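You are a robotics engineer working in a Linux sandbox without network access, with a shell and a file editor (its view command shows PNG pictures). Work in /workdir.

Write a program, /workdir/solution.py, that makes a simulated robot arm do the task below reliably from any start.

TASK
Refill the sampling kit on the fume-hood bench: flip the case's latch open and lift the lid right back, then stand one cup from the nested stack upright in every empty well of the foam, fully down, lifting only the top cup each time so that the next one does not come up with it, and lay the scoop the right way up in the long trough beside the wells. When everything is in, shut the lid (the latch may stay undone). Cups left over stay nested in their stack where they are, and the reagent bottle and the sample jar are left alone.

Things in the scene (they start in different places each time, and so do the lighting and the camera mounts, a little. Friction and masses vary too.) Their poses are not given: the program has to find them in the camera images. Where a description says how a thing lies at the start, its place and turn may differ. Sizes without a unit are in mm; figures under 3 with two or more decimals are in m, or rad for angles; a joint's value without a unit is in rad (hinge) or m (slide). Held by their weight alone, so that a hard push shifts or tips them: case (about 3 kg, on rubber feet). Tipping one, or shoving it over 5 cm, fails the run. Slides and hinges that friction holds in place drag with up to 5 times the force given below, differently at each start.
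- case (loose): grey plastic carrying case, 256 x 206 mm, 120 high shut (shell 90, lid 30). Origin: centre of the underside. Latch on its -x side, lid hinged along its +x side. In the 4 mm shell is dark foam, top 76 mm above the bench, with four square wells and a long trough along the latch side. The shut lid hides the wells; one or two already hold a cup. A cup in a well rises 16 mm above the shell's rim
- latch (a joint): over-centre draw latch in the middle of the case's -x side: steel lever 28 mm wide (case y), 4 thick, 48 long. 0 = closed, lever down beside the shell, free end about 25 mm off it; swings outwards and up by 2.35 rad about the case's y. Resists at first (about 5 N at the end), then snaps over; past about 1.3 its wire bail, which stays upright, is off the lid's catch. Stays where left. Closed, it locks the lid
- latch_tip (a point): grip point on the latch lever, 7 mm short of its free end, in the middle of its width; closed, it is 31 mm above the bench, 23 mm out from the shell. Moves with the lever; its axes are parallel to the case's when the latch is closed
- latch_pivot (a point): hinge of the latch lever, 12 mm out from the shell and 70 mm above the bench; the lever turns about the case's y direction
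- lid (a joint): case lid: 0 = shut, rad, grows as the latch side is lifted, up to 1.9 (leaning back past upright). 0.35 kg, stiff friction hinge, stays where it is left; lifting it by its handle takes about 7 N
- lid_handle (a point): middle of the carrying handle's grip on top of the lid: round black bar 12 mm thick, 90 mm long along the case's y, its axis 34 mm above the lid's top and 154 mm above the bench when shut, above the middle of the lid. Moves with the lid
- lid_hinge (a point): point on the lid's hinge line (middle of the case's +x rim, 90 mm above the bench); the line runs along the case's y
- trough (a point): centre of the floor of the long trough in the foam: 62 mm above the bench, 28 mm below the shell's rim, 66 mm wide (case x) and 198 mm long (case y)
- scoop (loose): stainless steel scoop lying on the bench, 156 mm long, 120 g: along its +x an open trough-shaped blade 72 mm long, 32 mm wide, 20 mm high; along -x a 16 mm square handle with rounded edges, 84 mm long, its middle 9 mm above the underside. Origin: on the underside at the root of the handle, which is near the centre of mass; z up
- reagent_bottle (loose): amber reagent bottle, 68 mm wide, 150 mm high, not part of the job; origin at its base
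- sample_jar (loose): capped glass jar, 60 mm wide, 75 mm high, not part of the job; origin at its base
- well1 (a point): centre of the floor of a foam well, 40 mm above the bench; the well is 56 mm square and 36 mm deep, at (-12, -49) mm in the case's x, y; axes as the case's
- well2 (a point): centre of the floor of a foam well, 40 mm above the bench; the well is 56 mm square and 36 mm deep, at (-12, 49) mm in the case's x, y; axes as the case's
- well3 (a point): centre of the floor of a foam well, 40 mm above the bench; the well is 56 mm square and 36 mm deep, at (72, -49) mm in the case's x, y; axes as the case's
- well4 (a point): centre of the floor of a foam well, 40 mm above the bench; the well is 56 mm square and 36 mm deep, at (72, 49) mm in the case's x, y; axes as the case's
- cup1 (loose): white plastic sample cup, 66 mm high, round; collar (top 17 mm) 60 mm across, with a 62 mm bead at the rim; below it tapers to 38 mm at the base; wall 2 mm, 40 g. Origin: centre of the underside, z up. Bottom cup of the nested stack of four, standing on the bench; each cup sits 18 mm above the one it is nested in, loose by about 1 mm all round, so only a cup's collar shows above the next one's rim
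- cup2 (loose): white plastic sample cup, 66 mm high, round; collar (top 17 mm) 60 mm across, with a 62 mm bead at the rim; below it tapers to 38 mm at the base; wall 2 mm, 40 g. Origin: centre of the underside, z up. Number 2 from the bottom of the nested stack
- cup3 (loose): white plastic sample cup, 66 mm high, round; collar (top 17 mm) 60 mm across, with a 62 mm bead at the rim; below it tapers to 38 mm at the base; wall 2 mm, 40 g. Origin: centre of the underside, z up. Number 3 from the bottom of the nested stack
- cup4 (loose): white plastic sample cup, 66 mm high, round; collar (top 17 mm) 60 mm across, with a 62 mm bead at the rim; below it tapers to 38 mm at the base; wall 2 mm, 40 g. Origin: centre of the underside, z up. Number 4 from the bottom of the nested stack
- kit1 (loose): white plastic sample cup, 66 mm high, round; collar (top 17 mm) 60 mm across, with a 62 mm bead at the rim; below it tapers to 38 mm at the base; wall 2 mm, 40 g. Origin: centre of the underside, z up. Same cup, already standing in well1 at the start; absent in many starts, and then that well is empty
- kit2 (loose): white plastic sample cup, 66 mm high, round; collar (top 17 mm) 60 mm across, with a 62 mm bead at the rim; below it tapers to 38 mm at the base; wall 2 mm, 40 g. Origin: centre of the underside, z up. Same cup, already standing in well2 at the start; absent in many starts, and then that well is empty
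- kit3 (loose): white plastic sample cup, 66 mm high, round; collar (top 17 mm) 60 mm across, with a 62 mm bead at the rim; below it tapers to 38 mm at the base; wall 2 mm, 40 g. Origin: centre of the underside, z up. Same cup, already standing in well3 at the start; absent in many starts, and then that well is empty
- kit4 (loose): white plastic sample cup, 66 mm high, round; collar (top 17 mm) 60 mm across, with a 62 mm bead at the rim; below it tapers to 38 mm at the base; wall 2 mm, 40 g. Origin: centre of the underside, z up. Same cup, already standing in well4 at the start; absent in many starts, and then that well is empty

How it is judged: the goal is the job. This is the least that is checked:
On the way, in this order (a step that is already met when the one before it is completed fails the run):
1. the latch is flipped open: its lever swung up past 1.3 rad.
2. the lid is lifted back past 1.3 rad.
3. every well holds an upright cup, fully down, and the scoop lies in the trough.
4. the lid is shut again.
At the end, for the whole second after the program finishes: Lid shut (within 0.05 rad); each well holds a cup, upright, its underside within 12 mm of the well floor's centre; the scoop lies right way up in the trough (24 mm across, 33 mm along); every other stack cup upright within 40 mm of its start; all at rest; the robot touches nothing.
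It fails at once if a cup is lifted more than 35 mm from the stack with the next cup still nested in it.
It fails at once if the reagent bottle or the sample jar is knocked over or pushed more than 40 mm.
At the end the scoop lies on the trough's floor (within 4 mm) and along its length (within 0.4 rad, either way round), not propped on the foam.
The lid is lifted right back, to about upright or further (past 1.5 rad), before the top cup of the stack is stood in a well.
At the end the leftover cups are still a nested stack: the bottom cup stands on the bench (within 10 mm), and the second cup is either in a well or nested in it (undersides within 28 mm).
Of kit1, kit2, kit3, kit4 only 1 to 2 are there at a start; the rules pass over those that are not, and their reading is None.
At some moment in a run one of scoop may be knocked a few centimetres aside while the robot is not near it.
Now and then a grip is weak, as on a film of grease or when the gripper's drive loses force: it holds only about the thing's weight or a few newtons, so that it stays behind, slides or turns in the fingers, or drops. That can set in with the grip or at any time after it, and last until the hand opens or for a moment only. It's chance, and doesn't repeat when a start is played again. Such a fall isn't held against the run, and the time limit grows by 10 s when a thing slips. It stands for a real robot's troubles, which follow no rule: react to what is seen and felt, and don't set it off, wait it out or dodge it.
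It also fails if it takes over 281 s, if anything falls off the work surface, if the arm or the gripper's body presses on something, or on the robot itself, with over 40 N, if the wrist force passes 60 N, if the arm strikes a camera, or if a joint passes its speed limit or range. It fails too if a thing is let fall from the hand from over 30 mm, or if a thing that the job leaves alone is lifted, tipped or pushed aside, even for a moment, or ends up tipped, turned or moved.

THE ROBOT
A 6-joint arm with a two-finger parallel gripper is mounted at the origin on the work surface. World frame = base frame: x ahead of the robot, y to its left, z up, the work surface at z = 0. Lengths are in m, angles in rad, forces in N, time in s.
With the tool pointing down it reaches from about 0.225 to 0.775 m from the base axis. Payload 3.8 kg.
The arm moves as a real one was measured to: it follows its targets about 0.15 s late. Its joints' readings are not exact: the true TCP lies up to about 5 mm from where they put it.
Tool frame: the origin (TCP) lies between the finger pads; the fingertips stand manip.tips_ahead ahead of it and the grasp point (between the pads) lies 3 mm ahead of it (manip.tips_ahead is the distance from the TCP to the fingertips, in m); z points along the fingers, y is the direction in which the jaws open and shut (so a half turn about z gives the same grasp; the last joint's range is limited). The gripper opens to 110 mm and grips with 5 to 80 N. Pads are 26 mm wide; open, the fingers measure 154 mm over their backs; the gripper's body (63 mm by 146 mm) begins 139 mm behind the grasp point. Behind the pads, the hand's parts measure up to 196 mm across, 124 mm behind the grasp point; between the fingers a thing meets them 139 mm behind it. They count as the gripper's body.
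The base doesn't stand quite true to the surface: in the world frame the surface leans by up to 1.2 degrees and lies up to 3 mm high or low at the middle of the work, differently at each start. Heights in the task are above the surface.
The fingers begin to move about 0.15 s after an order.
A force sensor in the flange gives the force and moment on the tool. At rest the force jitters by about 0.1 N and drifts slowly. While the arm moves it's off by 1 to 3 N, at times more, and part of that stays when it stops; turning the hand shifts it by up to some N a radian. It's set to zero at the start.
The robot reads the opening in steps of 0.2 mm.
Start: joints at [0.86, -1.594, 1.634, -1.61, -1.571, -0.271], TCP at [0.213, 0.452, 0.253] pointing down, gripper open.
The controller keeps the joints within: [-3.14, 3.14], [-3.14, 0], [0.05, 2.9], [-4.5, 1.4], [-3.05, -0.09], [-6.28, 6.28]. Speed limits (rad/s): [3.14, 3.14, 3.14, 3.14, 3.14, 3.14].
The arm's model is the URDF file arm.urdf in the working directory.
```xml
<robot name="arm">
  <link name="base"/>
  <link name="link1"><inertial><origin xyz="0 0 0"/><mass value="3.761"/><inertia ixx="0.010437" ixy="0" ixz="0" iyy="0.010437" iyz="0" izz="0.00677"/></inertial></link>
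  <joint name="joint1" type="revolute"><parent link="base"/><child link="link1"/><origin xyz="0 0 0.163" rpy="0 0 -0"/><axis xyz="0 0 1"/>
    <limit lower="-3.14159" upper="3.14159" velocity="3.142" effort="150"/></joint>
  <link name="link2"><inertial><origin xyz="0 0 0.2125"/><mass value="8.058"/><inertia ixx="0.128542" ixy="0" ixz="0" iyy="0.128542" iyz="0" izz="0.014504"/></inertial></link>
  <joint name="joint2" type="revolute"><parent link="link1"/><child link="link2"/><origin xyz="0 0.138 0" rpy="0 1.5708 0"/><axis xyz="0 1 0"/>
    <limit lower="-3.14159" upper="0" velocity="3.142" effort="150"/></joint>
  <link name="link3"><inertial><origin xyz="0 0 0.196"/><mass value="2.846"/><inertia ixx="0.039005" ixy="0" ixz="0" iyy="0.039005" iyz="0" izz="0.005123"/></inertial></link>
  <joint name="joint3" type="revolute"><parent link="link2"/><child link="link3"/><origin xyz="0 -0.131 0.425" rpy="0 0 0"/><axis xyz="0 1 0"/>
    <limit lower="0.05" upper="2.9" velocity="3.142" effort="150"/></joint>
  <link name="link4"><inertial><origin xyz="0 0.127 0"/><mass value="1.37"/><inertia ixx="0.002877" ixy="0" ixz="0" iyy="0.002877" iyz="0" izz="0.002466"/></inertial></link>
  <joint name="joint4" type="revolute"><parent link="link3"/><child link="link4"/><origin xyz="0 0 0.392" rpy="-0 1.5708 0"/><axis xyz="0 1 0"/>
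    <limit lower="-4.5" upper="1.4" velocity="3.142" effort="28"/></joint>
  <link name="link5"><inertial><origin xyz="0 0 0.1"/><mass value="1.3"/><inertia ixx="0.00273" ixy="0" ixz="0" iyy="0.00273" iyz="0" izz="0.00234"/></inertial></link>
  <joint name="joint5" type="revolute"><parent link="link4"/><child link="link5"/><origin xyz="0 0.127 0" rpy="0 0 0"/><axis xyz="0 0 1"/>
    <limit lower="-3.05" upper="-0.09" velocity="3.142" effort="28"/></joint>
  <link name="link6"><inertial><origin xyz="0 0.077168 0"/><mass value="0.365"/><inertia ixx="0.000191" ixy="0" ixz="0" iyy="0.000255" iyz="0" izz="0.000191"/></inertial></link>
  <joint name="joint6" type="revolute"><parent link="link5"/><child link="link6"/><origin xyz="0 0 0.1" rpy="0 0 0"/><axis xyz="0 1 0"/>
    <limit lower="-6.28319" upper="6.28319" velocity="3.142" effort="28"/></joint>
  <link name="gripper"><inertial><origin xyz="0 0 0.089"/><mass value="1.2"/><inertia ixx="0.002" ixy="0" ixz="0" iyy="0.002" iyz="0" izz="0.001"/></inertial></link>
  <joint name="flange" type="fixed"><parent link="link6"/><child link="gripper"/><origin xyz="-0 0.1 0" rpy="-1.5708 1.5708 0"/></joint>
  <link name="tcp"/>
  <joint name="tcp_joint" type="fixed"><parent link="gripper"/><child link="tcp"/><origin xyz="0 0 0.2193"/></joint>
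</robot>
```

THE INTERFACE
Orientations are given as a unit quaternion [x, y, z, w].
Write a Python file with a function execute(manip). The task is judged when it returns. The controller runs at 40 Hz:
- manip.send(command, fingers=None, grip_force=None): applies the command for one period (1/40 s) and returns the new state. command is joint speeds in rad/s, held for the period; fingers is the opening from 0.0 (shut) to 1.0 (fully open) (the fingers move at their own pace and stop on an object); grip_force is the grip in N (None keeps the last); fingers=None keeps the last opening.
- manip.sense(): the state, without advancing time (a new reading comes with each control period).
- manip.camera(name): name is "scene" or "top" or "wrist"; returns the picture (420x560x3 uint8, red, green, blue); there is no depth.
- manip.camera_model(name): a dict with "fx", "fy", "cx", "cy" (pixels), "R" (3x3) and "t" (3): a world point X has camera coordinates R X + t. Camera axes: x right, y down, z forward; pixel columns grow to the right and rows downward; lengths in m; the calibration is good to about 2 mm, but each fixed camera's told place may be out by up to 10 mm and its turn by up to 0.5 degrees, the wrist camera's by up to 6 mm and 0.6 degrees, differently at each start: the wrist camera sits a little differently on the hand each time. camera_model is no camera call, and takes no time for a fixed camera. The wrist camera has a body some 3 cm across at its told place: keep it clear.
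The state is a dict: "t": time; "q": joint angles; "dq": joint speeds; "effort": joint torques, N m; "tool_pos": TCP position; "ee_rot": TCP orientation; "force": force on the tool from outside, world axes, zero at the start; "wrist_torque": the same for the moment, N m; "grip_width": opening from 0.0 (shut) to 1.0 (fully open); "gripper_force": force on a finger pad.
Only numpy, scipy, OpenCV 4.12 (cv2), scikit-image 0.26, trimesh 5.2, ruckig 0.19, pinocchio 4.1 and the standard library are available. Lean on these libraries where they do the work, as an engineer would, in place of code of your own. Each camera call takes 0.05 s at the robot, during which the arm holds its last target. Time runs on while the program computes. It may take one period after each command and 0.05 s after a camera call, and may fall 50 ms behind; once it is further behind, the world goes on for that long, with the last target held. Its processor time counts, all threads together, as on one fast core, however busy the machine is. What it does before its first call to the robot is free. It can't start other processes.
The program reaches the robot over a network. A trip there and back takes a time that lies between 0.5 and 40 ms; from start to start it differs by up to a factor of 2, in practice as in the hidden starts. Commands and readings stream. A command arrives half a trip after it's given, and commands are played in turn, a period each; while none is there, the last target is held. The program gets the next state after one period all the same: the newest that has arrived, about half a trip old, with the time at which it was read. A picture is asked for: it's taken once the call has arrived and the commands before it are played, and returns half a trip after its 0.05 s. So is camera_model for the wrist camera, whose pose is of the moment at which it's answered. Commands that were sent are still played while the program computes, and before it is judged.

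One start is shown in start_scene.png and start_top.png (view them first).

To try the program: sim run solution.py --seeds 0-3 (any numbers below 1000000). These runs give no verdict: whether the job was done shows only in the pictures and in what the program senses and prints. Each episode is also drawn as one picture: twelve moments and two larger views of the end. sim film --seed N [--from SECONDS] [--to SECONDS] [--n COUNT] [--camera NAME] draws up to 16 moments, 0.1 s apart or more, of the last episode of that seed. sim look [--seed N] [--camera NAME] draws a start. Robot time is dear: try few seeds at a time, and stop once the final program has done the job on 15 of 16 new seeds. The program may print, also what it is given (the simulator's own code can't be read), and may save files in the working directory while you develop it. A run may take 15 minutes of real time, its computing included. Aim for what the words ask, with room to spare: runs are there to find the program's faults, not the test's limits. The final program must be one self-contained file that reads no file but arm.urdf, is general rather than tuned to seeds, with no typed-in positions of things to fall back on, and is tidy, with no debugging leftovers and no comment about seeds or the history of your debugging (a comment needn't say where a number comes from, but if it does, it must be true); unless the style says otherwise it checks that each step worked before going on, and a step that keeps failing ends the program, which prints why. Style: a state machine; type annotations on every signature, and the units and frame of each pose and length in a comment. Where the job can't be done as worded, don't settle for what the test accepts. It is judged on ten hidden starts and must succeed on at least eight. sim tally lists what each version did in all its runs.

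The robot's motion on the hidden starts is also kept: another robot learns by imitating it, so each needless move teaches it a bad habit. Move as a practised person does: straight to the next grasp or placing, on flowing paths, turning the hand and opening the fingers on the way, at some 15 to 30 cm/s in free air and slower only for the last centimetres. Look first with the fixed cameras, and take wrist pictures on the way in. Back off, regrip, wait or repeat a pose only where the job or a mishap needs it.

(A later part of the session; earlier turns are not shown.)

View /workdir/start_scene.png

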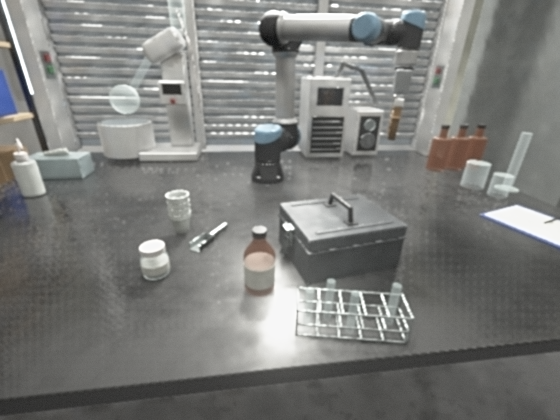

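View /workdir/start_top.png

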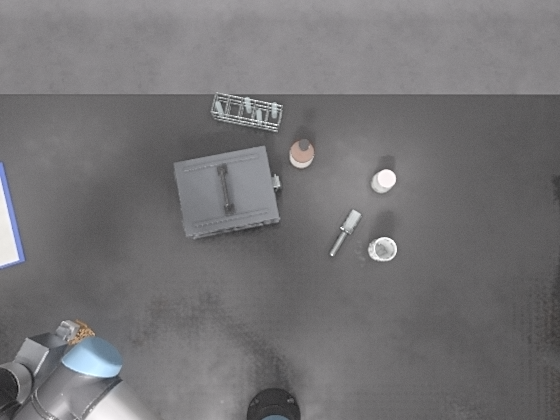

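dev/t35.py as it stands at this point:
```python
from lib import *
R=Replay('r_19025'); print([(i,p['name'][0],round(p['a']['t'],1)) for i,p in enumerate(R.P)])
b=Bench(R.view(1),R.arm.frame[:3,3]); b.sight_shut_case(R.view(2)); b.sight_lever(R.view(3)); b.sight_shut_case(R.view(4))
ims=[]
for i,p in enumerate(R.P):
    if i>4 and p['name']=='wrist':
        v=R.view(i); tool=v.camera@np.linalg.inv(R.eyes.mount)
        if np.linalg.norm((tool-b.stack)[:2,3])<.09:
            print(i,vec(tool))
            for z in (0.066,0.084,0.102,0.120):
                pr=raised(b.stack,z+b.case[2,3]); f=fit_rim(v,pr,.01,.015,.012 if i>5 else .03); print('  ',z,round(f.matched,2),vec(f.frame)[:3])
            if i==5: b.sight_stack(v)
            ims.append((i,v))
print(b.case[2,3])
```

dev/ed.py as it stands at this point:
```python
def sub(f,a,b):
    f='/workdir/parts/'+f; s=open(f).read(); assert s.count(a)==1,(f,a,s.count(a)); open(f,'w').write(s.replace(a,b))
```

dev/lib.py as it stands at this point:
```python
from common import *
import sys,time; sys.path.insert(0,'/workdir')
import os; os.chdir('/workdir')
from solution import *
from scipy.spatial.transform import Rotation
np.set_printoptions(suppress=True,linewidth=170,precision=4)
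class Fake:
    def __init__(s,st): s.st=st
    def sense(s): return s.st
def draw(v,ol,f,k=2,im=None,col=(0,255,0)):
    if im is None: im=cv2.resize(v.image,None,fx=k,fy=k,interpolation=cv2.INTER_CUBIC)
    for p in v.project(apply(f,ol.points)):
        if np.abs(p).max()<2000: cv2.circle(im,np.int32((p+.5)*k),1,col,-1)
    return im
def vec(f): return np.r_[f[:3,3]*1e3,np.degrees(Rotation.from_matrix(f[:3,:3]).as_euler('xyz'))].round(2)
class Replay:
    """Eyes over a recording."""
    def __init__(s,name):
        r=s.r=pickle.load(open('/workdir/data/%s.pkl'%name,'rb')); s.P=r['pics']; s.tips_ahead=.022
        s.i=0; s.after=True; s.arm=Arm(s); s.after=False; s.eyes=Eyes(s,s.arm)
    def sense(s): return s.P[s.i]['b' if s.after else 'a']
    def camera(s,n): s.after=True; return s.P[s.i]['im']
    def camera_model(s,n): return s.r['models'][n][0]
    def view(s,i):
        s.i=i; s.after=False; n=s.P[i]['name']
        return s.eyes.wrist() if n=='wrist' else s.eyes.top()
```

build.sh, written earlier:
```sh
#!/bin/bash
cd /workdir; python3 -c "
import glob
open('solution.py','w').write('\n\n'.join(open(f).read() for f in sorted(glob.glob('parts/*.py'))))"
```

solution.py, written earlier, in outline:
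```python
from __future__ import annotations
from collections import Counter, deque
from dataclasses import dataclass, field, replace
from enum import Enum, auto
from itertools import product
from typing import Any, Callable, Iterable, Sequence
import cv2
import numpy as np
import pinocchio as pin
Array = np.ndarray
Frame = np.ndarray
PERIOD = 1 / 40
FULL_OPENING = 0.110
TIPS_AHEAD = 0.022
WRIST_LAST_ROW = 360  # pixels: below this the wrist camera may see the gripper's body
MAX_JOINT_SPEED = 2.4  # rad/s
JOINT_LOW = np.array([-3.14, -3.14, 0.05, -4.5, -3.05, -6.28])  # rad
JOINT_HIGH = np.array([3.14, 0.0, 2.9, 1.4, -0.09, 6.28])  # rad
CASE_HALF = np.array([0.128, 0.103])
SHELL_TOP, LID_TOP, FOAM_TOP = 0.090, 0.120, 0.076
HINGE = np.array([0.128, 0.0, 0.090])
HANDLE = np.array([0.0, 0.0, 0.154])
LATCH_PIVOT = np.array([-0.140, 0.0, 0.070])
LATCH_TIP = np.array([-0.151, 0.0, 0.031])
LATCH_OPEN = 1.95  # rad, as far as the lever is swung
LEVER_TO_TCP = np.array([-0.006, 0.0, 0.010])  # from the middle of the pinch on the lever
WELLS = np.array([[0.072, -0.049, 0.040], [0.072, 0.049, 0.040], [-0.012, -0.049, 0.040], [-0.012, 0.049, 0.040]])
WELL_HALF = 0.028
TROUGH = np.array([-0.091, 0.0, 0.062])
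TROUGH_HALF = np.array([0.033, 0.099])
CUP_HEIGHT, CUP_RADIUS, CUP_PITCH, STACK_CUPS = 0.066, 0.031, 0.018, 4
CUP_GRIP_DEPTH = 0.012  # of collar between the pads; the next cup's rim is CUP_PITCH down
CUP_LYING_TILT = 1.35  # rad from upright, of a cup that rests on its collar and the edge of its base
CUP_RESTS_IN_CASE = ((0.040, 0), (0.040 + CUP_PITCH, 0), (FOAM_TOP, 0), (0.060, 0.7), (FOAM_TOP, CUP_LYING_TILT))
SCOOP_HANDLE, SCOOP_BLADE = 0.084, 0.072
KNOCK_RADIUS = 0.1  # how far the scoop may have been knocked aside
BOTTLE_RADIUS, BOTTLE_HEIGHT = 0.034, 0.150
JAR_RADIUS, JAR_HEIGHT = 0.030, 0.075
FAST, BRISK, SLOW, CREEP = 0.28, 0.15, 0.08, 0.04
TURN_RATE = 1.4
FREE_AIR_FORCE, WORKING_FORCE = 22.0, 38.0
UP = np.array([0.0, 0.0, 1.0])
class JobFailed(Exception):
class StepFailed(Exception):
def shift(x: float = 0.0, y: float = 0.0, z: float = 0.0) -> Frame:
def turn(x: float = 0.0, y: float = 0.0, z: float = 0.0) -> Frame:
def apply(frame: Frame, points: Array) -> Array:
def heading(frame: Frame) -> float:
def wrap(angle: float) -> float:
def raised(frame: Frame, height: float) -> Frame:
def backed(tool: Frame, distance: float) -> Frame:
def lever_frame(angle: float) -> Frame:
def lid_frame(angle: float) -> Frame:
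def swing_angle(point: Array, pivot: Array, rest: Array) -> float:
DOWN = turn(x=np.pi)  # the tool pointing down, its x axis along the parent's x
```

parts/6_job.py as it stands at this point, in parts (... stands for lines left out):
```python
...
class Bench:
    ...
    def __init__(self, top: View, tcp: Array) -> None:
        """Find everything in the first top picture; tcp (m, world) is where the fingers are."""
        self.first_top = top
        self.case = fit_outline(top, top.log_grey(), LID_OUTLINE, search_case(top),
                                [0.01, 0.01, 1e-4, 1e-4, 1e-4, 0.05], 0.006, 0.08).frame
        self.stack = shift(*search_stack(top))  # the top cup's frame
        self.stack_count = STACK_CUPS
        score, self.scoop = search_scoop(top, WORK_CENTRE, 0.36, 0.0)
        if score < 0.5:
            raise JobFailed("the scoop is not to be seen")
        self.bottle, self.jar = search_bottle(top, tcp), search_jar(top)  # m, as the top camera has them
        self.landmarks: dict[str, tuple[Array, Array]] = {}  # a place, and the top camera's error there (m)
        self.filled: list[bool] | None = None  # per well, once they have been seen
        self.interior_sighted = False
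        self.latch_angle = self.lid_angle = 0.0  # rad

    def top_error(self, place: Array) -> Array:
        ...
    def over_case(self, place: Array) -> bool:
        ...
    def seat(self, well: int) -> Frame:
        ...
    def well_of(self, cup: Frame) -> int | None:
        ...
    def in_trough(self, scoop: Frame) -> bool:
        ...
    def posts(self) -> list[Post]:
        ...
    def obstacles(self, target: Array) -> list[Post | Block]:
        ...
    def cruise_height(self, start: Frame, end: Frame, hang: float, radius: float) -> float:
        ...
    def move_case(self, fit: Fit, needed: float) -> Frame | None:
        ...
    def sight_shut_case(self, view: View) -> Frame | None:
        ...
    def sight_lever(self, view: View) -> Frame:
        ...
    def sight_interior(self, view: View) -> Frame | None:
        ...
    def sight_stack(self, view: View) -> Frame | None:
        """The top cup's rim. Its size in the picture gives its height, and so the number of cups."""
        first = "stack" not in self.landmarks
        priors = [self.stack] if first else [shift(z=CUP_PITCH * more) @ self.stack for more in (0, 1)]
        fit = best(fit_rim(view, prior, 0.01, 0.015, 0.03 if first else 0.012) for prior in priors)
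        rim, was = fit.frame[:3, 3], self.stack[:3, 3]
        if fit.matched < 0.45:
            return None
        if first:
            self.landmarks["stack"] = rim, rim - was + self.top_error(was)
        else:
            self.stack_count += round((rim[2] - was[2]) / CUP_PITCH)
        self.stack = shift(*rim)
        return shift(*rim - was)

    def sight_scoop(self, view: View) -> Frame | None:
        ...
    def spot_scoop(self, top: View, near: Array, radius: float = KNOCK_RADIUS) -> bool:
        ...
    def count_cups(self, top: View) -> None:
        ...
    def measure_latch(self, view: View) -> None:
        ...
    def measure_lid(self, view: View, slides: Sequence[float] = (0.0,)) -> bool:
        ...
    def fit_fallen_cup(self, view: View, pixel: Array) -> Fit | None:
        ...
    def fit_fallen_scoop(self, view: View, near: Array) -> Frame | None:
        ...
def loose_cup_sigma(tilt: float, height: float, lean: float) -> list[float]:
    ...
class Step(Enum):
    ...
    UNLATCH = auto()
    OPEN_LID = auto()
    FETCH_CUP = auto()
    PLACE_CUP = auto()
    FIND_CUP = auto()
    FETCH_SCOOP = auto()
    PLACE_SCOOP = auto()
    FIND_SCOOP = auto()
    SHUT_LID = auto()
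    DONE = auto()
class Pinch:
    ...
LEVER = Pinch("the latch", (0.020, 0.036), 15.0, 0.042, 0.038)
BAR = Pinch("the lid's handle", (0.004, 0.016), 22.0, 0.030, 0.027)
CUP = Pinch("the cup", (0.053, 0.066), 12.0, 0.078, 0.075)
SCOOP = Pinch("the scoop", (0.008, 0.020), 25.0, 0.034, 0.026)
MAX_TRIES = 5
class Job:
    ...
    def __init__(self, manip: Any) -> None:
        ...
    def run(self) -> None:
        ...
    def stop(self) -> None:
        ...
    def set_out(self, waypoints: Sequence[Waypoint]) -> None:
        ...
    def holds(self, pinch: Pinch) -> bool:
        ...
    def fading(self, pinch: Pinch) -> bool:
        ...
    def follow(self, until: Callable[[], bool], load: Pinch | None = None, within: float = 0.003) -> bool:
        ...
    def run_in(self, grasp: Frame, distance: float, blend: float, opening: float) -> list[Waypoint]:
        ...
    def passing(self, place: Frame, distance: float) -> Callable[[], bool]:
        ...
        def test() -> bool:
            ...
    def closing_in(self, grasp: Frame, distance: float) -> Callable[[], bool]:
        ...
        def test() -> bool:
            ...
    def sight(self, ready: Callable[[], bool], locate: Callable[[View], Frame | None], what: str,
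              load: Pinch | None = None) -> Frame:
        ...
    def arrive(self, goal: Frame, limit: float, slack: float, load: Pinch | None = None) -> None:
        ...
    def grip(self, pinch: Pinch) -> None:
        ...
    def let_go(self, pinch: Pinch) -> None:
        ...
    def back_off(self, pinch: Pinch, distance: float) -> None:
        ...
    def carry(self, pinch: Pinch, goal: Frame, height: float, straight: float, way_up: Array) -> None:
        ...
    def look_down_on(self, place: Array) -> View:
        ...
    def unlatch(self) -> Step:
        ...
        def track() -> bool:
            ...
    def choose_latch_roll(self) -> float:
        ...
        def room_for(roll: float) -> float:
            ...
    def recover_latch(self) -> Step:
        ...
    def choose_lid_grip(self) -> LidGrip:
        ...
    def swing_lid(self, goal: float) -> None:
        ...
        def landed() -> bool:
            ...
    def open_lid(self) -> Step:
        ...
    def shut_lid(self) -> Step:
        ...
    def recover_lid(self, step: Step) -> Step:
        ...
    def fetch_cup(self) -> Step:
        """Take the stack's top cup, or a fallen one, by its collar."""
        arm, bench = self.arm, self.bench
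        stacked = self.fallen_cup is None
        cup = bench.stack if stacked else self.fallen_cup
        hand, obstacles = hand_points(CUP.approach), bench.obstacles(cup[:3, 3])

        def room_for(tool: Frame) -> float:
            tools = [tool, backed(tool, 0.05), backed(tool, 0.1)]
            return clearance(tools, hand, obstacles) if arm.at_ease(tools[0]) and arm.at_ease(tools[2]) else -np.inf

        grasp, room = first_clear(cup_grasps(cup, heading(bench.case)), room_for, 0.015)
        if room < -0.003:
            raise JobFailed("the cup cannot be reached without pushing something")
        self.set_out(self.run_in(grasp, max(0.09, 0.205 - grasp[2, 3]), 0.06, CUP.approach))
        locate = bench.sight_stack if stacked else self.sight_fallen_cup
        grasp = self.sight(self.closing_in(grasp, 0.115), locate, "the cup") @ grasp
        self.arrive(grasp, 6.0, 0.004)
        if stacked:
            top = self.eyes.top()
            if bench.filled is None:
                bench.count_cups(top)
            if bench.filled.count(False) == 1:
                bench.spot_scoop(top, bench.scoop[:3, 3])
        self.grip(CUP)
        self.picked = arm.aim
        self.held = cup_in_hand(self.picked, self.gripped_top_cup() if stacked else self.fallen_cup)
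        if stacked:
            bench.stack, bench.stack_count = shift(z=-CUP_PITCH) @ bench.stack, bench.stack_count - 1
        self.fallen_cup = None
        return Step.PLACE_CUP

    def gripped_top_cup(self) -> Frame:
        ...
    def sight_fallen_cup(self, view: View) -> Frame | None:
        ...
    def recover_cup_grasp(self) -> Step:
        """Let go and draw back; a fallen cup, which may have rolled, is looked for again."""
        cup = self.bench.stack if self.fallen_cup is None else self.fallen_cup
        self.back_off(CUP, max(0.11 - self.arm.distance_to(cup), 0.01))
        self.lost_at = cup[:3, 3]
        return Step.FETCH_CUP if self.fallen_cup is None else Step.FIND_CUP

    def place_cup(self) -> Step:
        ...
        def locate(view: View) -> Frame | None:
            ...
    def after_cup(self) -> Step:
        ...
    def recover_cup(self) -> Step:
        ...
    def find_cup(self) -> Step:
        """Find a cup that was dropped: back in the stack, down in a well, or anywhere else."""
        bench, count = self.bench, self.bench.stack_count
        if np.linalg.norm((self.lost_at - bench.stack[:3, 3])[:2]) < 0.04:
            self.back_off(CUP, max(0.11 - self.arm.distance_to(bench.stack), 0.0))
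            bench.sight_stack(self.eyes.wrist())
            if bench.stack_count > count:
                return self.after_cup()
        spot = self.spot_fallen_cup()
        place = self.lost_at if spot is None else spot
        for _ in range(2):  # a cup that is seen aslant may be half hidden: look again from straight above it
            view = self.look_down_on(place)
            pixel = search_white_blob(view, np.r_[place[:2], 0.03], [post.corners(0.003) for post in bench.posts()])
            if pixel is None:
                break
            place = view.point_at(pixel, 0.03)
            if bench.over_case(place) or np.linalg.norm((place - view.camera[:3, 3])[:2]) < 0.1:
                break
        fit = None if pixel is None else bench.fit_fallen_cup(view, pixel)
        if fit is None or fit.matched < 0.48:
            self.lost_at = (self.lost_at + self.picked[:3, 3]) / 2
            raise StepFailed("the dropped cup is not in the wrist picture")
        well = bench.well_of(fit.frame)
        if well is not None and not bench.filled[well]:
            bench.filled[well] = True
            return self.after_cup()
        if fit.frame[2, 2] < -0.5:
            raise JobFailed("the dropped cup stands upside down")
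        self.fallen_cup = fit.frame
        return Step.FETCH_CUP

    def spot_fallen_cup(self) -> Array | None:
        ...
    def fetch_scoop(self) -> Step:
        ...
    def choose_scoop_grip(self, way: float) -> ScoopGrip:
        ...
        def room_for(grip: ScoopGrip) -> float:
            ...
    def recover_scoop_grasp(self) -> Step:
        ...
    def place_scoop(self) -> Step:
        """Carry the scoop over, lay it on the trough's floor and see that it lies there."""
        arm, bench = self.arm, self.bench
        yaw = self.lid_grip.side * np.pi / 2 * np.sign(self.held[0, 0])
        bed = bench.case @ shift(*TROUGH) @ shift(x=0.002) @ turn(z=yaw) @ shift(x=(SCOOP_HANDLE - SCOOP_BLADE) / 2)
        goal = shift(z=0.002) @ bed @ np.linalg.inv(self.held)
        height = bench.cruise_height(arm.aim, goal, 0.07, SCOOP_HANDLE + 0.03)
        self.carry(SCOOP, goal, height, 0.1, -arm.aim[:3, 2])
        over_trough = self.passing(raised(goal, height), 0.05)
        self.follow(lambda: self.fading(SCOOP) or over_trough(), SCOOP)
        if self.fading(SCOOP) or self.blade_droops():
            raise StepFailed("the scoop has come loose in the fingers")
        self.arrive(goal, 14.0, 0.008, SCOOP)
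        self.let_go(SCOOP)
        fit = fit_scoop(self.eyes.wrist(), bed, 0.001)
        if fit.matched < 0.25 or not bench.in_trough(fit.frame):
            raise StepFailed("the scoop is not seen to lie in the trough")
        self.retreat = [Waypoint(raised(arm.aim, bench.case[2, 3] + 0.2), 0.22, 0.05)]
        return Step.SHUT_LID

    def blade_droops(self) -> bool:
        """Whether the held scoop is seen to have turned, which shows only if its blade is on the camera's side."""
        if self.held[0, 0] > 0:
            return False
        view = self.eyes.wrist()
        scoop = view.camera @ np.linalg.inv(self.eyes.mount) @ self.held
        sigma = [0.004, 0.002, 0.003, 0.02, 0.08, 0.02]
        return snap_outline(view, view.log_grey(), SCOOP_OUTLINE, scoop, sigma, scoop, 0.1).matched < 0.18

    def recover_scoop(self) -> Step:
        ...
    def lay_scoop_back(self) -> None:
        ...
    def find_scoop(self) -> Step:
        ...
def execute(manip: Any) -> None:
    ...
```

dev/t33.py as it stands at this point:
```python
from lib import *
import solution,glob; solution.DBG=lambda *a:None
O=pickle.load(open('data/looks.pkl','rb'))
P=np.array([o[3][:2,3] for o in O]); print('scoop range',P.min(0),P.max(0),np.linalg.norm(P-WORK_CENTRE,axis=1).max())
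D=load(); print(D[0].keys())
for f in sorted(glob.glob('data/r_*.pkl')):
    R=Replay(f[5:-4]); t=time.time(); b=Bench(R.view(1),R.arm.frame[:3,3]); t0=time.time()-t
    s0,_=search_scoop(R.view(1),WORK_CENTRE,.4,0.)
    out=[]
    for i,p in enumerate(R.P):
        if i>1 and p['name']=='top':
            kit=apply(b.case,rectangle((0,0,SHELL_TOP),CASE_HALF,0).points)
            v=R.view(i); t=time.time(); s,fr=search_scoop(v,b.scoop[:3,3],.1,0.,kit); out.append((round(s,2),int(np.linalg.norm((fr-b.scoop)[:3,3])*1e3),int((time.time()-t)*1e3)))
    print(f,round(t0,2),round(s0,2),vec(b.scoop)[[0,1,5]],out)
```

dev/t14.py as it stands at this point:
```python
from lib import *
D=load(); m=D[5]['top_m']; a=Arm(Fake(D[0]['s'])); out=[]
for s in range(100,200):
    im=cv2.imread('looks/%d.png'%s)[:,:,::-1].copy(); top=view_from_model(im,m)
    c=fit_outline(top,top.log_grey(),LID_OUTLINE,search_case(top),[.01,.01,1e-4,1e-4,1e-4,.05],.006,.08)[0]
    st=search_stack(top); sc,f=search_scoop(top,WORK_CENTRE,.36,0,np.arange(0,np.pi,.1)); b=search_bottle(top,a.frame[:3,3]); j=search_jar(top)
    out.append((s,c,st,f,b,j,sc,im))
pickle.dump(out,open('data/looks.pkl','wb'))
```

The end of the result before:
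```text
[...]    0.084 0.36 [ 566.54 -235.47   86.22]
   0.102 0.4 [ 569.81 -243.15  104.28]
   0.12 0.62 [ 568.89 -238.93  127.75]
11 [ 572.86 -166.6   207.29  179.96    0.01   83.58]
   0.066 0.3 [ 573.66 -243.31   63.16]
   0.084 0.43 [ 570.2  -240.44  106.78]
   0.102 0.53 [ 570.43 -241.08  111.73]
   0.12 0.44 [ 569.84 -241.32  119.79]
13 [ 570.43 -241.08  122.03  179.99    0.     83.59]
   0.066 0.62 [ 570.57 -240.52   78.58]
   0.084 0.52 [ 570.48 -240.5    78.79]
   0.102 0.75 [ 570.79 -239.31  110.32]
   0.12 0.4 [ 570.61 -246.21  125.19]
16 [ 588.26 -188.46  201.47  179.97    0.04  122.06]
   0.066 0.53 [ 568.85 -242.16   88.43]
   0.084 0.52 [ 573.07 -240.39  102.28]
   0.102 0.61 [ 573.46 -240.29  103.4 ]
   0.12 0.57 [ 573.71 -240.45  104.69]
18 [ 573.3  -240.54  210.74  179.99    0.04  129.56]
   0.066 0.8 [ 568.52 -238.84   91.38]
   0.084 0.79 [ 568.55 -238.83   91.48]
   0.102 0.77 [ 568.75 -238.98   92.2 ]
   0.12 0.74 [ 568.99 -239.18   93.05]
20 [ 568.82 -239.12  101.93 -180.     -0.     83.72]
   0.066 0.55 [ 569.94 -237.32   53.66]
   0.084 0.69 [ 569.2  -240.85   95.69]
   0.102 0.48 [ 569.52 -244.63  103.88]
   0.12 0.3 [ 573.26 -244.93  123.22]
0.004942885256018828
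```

```bash
cd /workdir/dev; cat >> t35.py <<'E'
out=[]
for i,z in ((5,.128),(6,.128),(11,.110),(16,.092),(18,.092)):
    v=R.view(i); pr=shift(.5687,-.2388,z); f=fit_rim(v,pr,.01,.015,.012)
    c=v.project(pr[:3,3]).astype(int); im=draw(v,RIM_OUTLINE,pr,4); im=draw(v,RIM_OUTLINE,f.frame,4,im,(255,0,0))
    im=cv2.copyMakeBorder(im,400,400,400,400,0); out.append(im[c[1]*4+120:c[1]*4+680,c[0]*4+120:c[0]*4+680]); print(c)
out.append(out[0]*0)
cv2.imwrite('pics/t.png',np.vstack([np.hstack(out[:3]),np.hstack(out[3:])])[...,::-1])
E
python3 t35.py | tail -5
```

View /workdir/pics/t.png

```text
[275 123]
[279 172]
[295  92]
[364 154]
[302 205]
```

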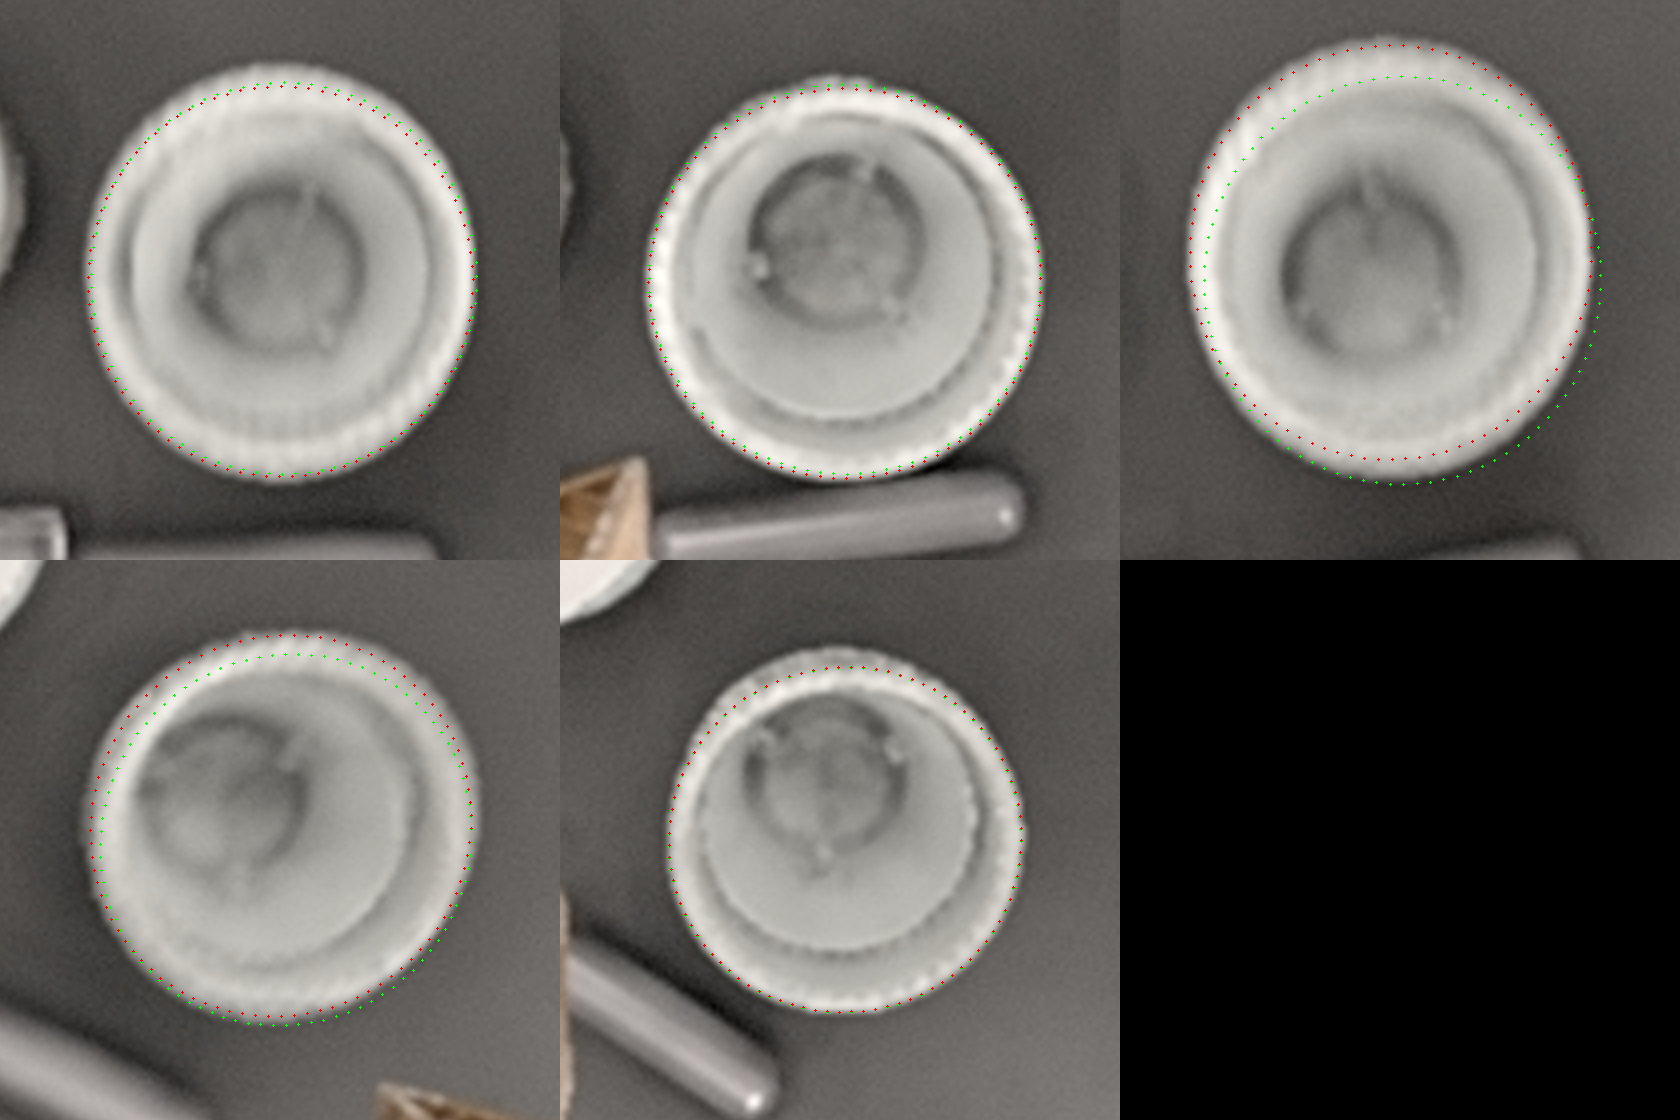

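```bash
cd /workdir/dev; python3 - <<'E'
from ed import sub
sub('6_job.py','''        self.stack_count = STACK_CUPS
''','''        self.stack_count = STACK_CUPS
        self.stack_gauged = False  # whether a good grip has borne out the stack's height
''')
sub('6_job.py','''        """The top cup's rim. Its size in the picture gives its height, and so the number of cups."""
        first = "stack" not in self.landmarks
        priors = [self.stack] if first else [shift(z=CUP_PITCH * more) @ self.stack for more in (0, 1)]
        fit = best(fit_rim(view, prior, 0.01, 0.015, 0.03 if first else 0.012) for prior in priors)
        rim, was = fit.frame[:3, 3], self.stack[:3, 3]
        if fit.matched < 0.45:
            return None
''','''        """The top cup's rim. Unless the stack is gauged, the rim's size gives its height and the number of cups."""
        first = "stack" not in self.landmarks
        if self.stack_gauged:
            fit = fit_rim(view, self.stack, 0.01, 1e-4, 0.012)
        elif first:
            fit = fit_rim(view, self.stack, 0.01, 0.015, 0.03)
        else:
            fit = best(fit_rim(view, shift(z=CUP_PITCH * more) @ self.stack, 0.01, 0.015, 0.012) for more in (0, 1))
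        rim, was = fit.frame[:3, 3], self.stack[:3, 3]
        if fit.matched < (0.3 if self.stack_gauged else 0.45):
            return None
''')
sub('6_job.py','''            bench.stack, bench.stack_count = shift(z=-CUP_PITCH) @ bench.stack, bench.stack_count - 1
''','''            bench.stack, bench.stack_count = shift(z=-CUP_PITCH) @ bench.stack, bench.stack_count - 1
            bench.stack_gauged = True
''')
sub('6_job.py','''        self.lost_at = cup[:3, 3]
''','''        self.lost_at, self.bench.stack_gauged = cup[:3, 3], False
''')
sub('6_job.py','''            bench.sight_stack(self.eyes.wrist())
''','''            bench.stack_gauged = False
            bench.sight_stack(self.eyes.wrist())
''')
E
../build.sh
cat > t36.py <<'E'
from lib import *
import glob
for f in sorted(glob.glob('data/r_*.pkl')):
    R=Replay(f[5:-4]); b=Bench(R.view(1),R.arm.frame[:3,3]); b.sight_shut_case(R.view(2)); out=[]; last=None
    W=[(i,p) for i,p in enumerate(R.P) if i>4 and p['name']=='wrist']
    for i,p in W:
        v=R.view(i); tool=v.camera@np.linalg.inv(R.eyes.mount); d=(tool-b.stack)[:3,3]; w=p['a']['grip_width']*110
        if np.linalg.norm(d[:2])<.1 and w>70 and d[2]>.05:
            if not b.stack_gauged:
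                m=fit_rim(v,b.stack,.01,.015,.03).matched; b.sight_stack(v); out.append('first %.2f'%m)
            else:
                fit=fit_rim(v,b.stack,.01,1e-4,.012); out.append('(%.2f %s)'%(fit.matched,np.round((fit.frame-b.stack)[:2,3]*1e3,1)))
        elif np.linalg.norm(d)<.03 and 53<w<66:
            fit=fit_rim(v,b.stack,.003,.006,.004); out.append('grip %s'%np.round((fit.frame-b.stack)[:3,3]*1e3,1)); b.stack=shift(z=-CUP_PITCH)@b.stack; b.stack_gauged=True
    print(f[5:],*out)
E
python3 t36.py
```

```text
r_11411.pkl first 0.88 first 0.84
r_16262.pkl first 0.92 grip [ 0.3 -0.9 -1.1] (0.84 [ 0.7 -0.3]) grip [ 1.  -1.  -0.5] (0.96 [ 1.4 -0.6]) grip [ 1.7 -0.8 -1.2]
r_19025.pkl first 0.49 first 0.88 grip [ 0.1 -0.7 -0.8] (0.48 [ 1.6 -2.6]) grip [ 2.  -1.3  0.3] (0.39 [ 1.1 -3.4]) (0.81 [ 0.1 -0.9]) grip [ 0.4 -1.2  0.2]
r_19529.pkl first 0.86 grip [-0.2  0.3 -2.6] (0.87 [ 0.7 -2.3]) grip [ 0.4 -0.2 -1.7] (0.82 [ 0.3 -0.8]) grip [ 0.1 -0.2 -2.3]
r_21696.pkl first 0.97 grip [ 0.2 -0.8 -1.2] (0.80 [ 1.3 -0.1]) grip [ 1.7 -0.7 -0.2]
r_30179.pkl first 0.89 grip [ 0.1  0.1 -1.8] (0.82 [ 0.4 -0.2]) grip [ 0.7 -0.3 -0.7]
r_384.pkl first 0.94 grip [ 0.1 -0.3 -2.7] (0.86 [ 0.8 -0.4]) grip [ 1.  -0.6 -1.9] (0.93 [ 0.4 -0.9]) grip [ 0.4 -0.6 -2.7]
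r_43505.pkl first 0.92 grip [-0.1  0.1 -3.4] (0.84 [ 1.  -0.2]) grip [ 1.2 -0.2 -2.3] (0.74 [ 1.1 -1. ]) grip [ 1.3 -0.7 -2.7]
r_5394.pkl first 0.87 first 0.91
r_9392.pkl first 0.89 grip [ 0.3 -1.7  1.6] (0.79 [ 0.4 -0.3]) grip [ 0.8 -1.2  1.1] (0.80 [ 0.6 -0.1]) grip [ 0.7  1.3 -3.6]
r_9612.pkl first 0.91 grip [-0.1  1.1 -1.5] (0.90 [ 0.1 -0.4]) grip [ 0.1  1.  -0.7] (0.87 [-0.5  1.2]) grip [-0.3  1.1 -1.6]
r_9970.pkl first 0.92 grip [ 0.5 -1.2 -2.5] (0.88 [ 1.5 -0.9]) grip [ 2.1 -1.9 -1.4]
```

```bash
cd /workdir; sim run solution.py --seeds 204-207
```

```text
seed 204: ran (45.97 s, 0.15 s of it while the program computed)
  peaks (forces smoothed over 0.04 s; joint_speed as a share of its limit): {'wrist_N': 19.28, 'joint_speed': 0.61}
  printed:
    PLACE_CUP: the grip on the cup faded
    PLACE_CUP: the grip on the cup faded
    The kit is refilled and its lid is shut.
seed 205: ran (54.23 s, 0.11 s of it while the program computed)
  peaks (forces smoothed over 0.04 s; joint_speed as a share of its limit): {'wrist_N': 20.55, 'joint_speed': 0.35}
  printed:
    The kit is refilled and its lid is shut.
seed 206: ran (49.59 s, 0.17 s of it while the program computed)
  peaks (forces smoothed over 0.04 s; joint_speed as a share of its limit): {'wrist_N': 25.42, 'joint_speed': 0.41}
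  printed:
    The kit is refilled and its lid is shut.
seed 207: ran (41.69 s, 0.24 s of it while the program computed)
  peaks (forces smoothed over 0.04 s; joint_speed as a share of its limit): {'wrist_N': 20.81, 'joint_speed': 0.39}
  printed:
    The kit is refilled and its lid is shut.
seed 204 drawn, picture: /workdir/pics/film_70_204.png
seed 205 drawn, picture: /workdir/pics/film_70_205.png
seed 206 drawn, picture: /workdir/pics/film_70_206.png
seed 207 drawn, picture: /workdir/pics/film_70_207.png
4 run
```

```bash
cd /workdir; sim film --seed 204 --from 40.5 --to 45.9 --n 2 --camera top; ls -t pics | head -2; python3 -c "
import cv2,glob,os
f=max(glob.glob('pics/part_*'),key=os.path.getmtime); print(f,cv2.imread(f).shape)"
```

```text
picture: /workdir/pics/part_4_204.png
part_4_204.png
film_70_207.png
pics/part_4_204.png (450, 1200, 3)
```

```bash
cd /workdir; cat > dev/chk.py <<'E'
import sys,subprocess,cv2,numpy as np,glob,os
rows=[]
for a in sys.argv[1:]:
    s,T=a.split(':'); T=float(T)
    def film(t0,t1,cam):
        o=subprocess.run(f'sim film --seed {s} --from {t0} --to {t1} --n 2 --camera {cam}',shell=True,capture_output=True,text=True).stdout
        return cv2.imread(o.split()[-1])
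    top=film(0,T-0.1,'top'); w=film(T-7.6,T-4.6,'wrist'); mid=film(T-4.9,T-4.8,'top')
    c=lambda im:im[60:330,60:480]
    rows.append(np.hstack([c(top[:,:600]),cv2.resize(w[:,:600],(360,270)),c(mid[:,:600]),c(top[:,600:])]))
    cv2.putText(rows[-1],s,(5,20),0,.7,(0,255,255),2)
cv2.imwrite('pics/chk.png',np.vstack(rows))
E
python3 dev/chk.py 204:45.97 205:54.23 206:49.59 207:41.69
```

View /workdir/pics/chk.png

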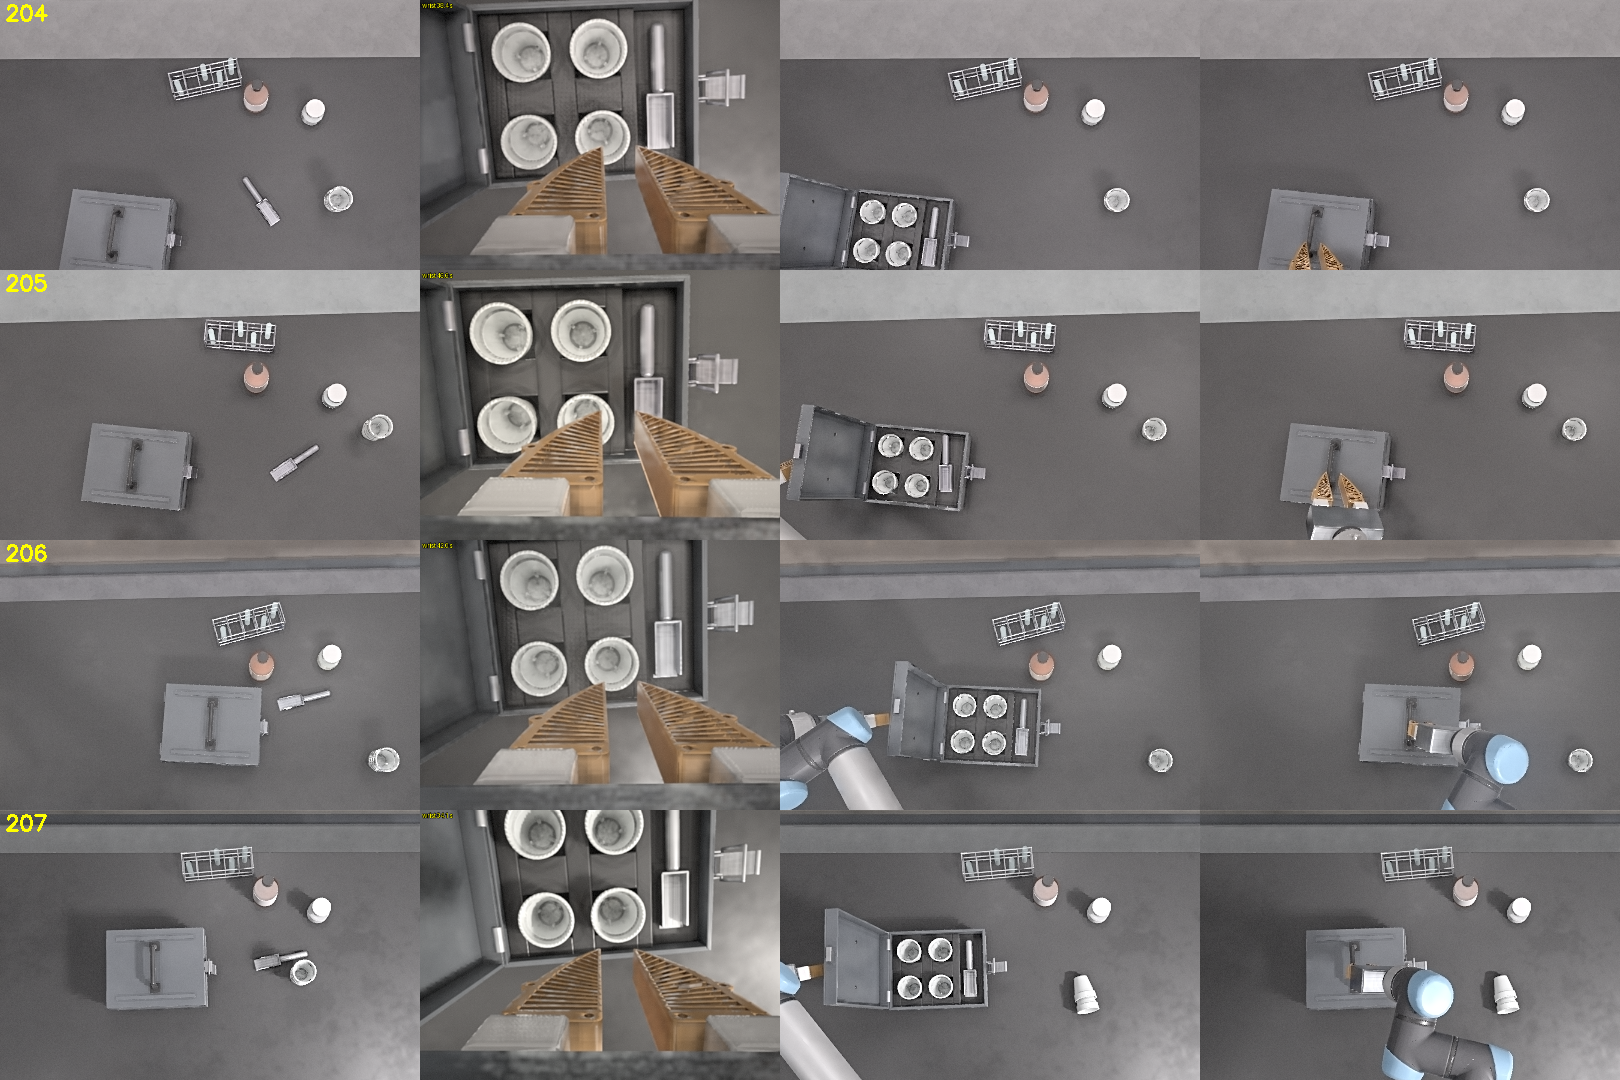

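```bash
cd /workdir; sim film --seed 207 --from 28.6 --to 32.4 --n 16 --camera wrist;  sim film --seed 207 --from 28.6 --to 32.4 --n 12 --camera scene; ls -t pics | head -2
```

```text
picture: /workdir/pics/part_17_207.png
picture: /workdir/pics/part_18_207.png
part_18_207.png
part_17_207.png
```

View /workdir/pics/part_17_207.png

View /workdir/pics/part_18_207.png

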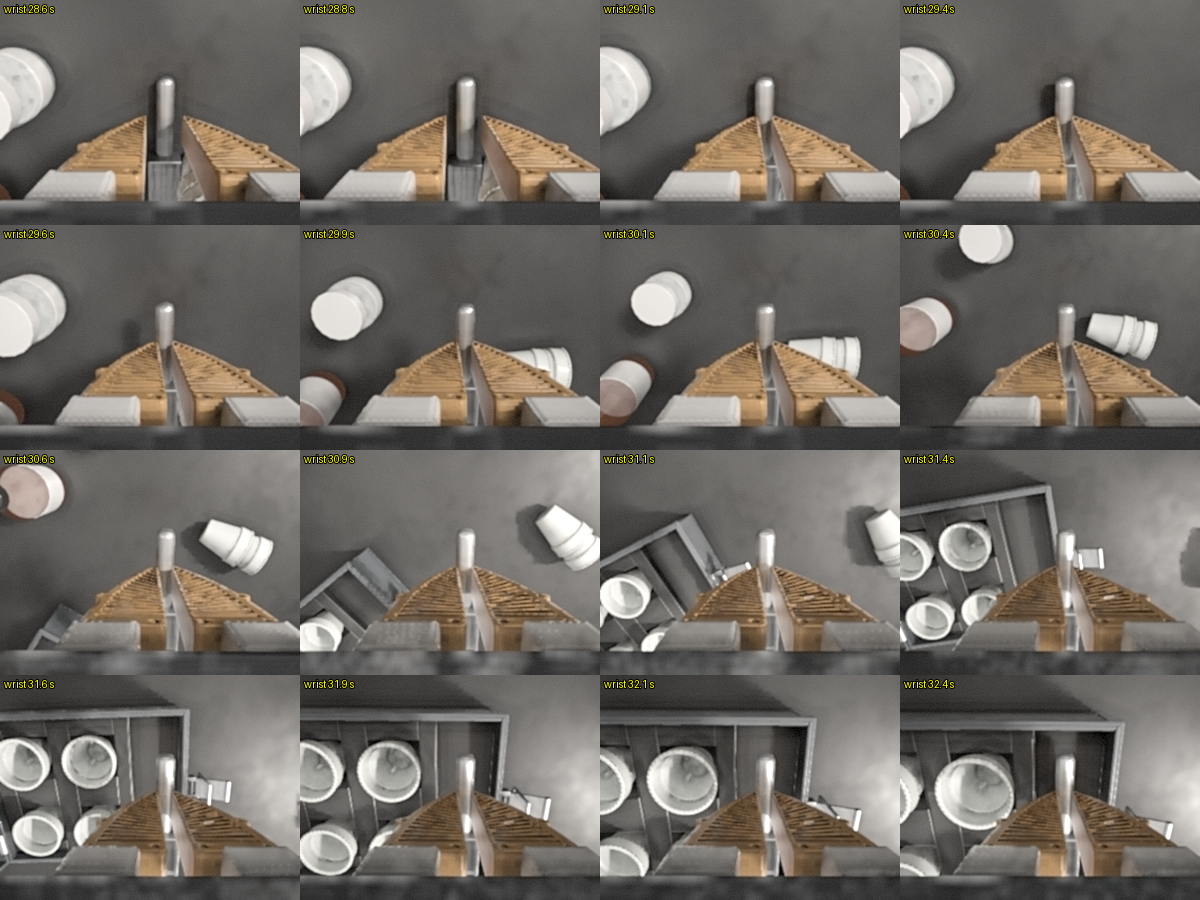

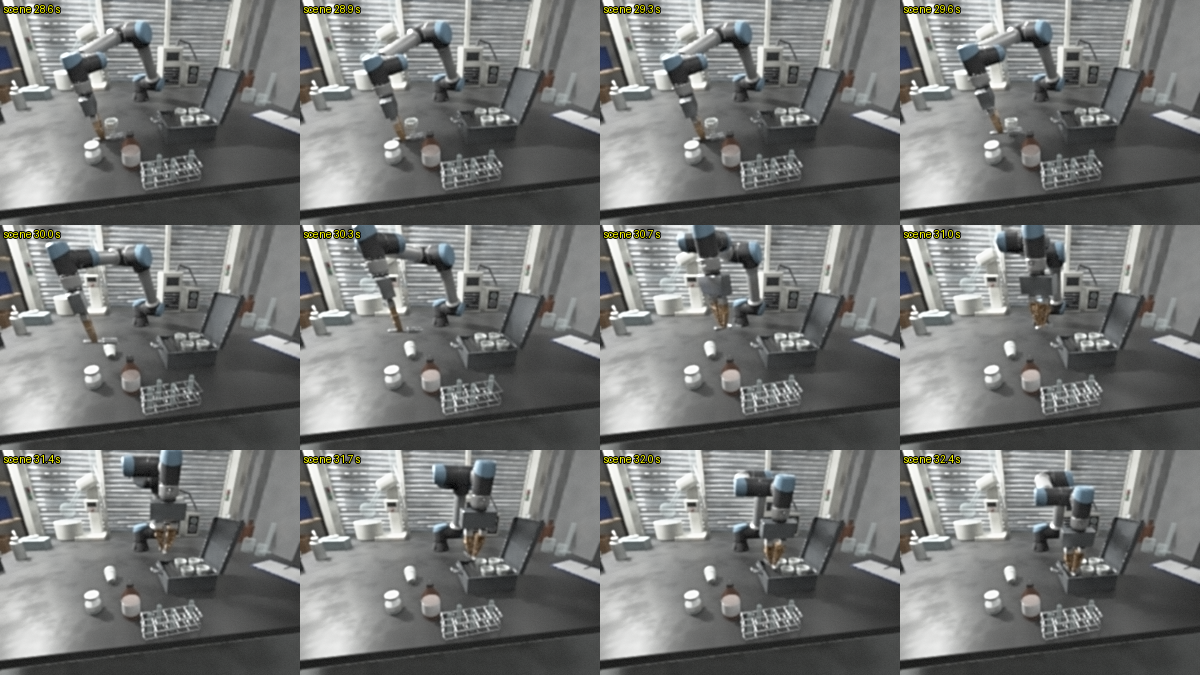

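```bash
cd /workdir/dev; python3 - <<'E'
from ed import sub
sub('6_job.py','''        self.carry(SCOOP, goal, height, 0.1, -arm.aim[:3, 2])''','''        self.carry(SCOOP, goal, height, 0.1, self.choose_scoop_lift())''')
sub('6_job.py','''    def blade_droops(self)''','''    def choose_scoop_lift(self) -> Array:
        """The steepest direction (unit vector, world) in which both the hand and the scoop rise clear of things."""
        tool, obstacles = self.arm.aim, self.bench.obstacles(self.bench.scoop[:3, 3])
        points = np.vstack([hand_points(self.arm.width), apply(self.held, SCOOP_OUTLINE.points)])
        ways = [UP, *((turn(z=yaw) @ turn(y=slant))[:3, 2]
                      for slant in (0.15, 0.3, 0.45) for yaw in np.arange(0, 2 * np.pi, np.pi / 6))]

        def room_for(way: Array) -> float:
            tools = [shift(*distance * way) @ tool for distance in np.arange(0.03, 0.16, 0.025)]
            room = clearance(tools, points, obstacles)
            return room if room < 0 or self.arm.at_ease(shift(*0.2 * way) @ tool) else 0.0

        return first_clear(ways, room_for, 0.010)[0]

    def blade_droops(self)''')
E
../build.sh
cat > dry.py <<'E'
from lib import *
import solution as S, sys
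O=pickle.load(open('data/looks.pkl','rb')); D=load(); s0=D[0]['s']
class M:
    def __init__(s): s.q=np.array(s0['q']); s.t=0; s.w=1.; s.f=20; s.J=None; s.rec=[]; s.size=0; s.load=None
    def sense(s): return dict(q=s.q,t=s.t,force=np.zeros(3),grip_width=s.w,gripper_force=s.f)
    def send(s,c,fingers,gf):
        s.q=s.q+c/40; s.t+=1/40; s.f=gf; goal=max(fingers,s.size/.11 if fingers==0 else 0); s.w+=np.clip(goal-s.w,-.05,.05)
        J=s.J; s.rec.append((s.step,J.arm.forward(s.q),s.w*.11,s.load if fingers==0 else None,J.held.copy(),J.bench.stack_count)); return s.sense()
I=lambda *a:np.eye(4)
S.fit_rim=lambda v,p,*a:Fit(p,1.); S.fit_scoop=lambda v,p,*a:Fit(p,1.)
class V:
    camera=np.eye(4)
    def hide(s,*a): pass
class E:
    mount=np.eye(4); wrist=lambda s:V(); top=lambda s,*a:V()
def run(c,st,f,b,j,filled):
    m=M(); J=m.J=Job.__new__(Job); J.arm=Arm(m); J.eyes=E(); B=J.bench=Bench.__new__(Bench)
    B.case=c;B.stack=shift(st[0],st[1],.12);B.scoop=f;B.bottle=b;B.jar=j;B.landmarks={};B.filled=None;B.latch_angle=B.lid_angle=0.;B.stack_count=4
    for n in 'shut_case lever interior stack scoop'.split(): setattr(B,'sight_'+n,I)
    B.spot_scoop=B.measure_lid=lambda *a:False; B.count_cups=lambda t:setattr(B,'filled',list(filled)); B.stack_stands=lambda *a:True; J.blade_droops=lambda:False
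    J.retreat=[];J.handle_left=None;J.picked=J.held=np.eye(4);J.fallen_cup=None; J.lid_grip=J.choose_lid_grip()
    step=Step.UNLATCH
    while step is not Step.DONE:
        m.step=step.name; m.size={'UNL':.026,'OPE':.009,'SHU':.009}.get(step.name[:3],.058 if 'CUP' in step.name else .014); m.load=step.name[6:] if 'PLACE' in step.name else None
        step=getattr(J,step.name.lower())()
    res={}
    for name,T,w,load,held,n in m.rec[::2]:
        obs={'bottle':[Post(b[:2],.034,.1),Post(b[:2],.028,.118),Post(b[:2],.017,.15)],'jar':[Post(j[:2],.03,.075)],'stack':[Post(np.array(st[:2]),.031,.066+.018*(n-1))]}
        for part,P in (('hand',hand_points(w)),('load',None if load is None else apply(held,CUP_POINTS if load=='CUP' else SCOOP_OUTLINE.points))):
            if P is None: continue
            for k,o in obs.items():
                d=np.linalg.norm(T[:2,3]-st[:2])
                if k=='stack' and 'CUP' in name and d<(.003 if part=='load' else .012): continue
                W=apply(T,P)
                if k=='stack' and load=='SCOOP' and part=='load' and W[:,2].max()<.045: continue
                cl=min(x.distance(W).min() for x in o); res[name,part,k]=min(res.get((name,part,k),9),cl)
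    return res,m.t
if __name__=='__main__':
  rng=np.random.default_rng(0); lo,hi=map(int,sys.argv[1:3]); 
  for s,c,st,f,b,j,sc,im in O[lo:hi]:
    filled=[False]*4
    for k in rng.choice(4,1+s%2,replace=False): filled[k]=True
    try:
        res,t=run(c,np.array(st),f,np.array(b),np.array(j),filled); bad={'/'.join(k):round(v*1e3) for k,v in res.items() if v<.007}
        if bad: print(s,round(t),bad)
    except (JobFailed,StepFailed) as e: print(s,'FAIL',e)
E
nproc; time (for i in 0 25 50 75; do OMP_NUM_THREADS=1 python3 dry.py $i $((i+25)) > /tmp/d$i.txt 2>&1 & done; wait); cat /tmp/d{0,25,50,75}.txt
```

```text
4

real	0m59.589s
user	3m50.153s
sys	0m2.058s
```

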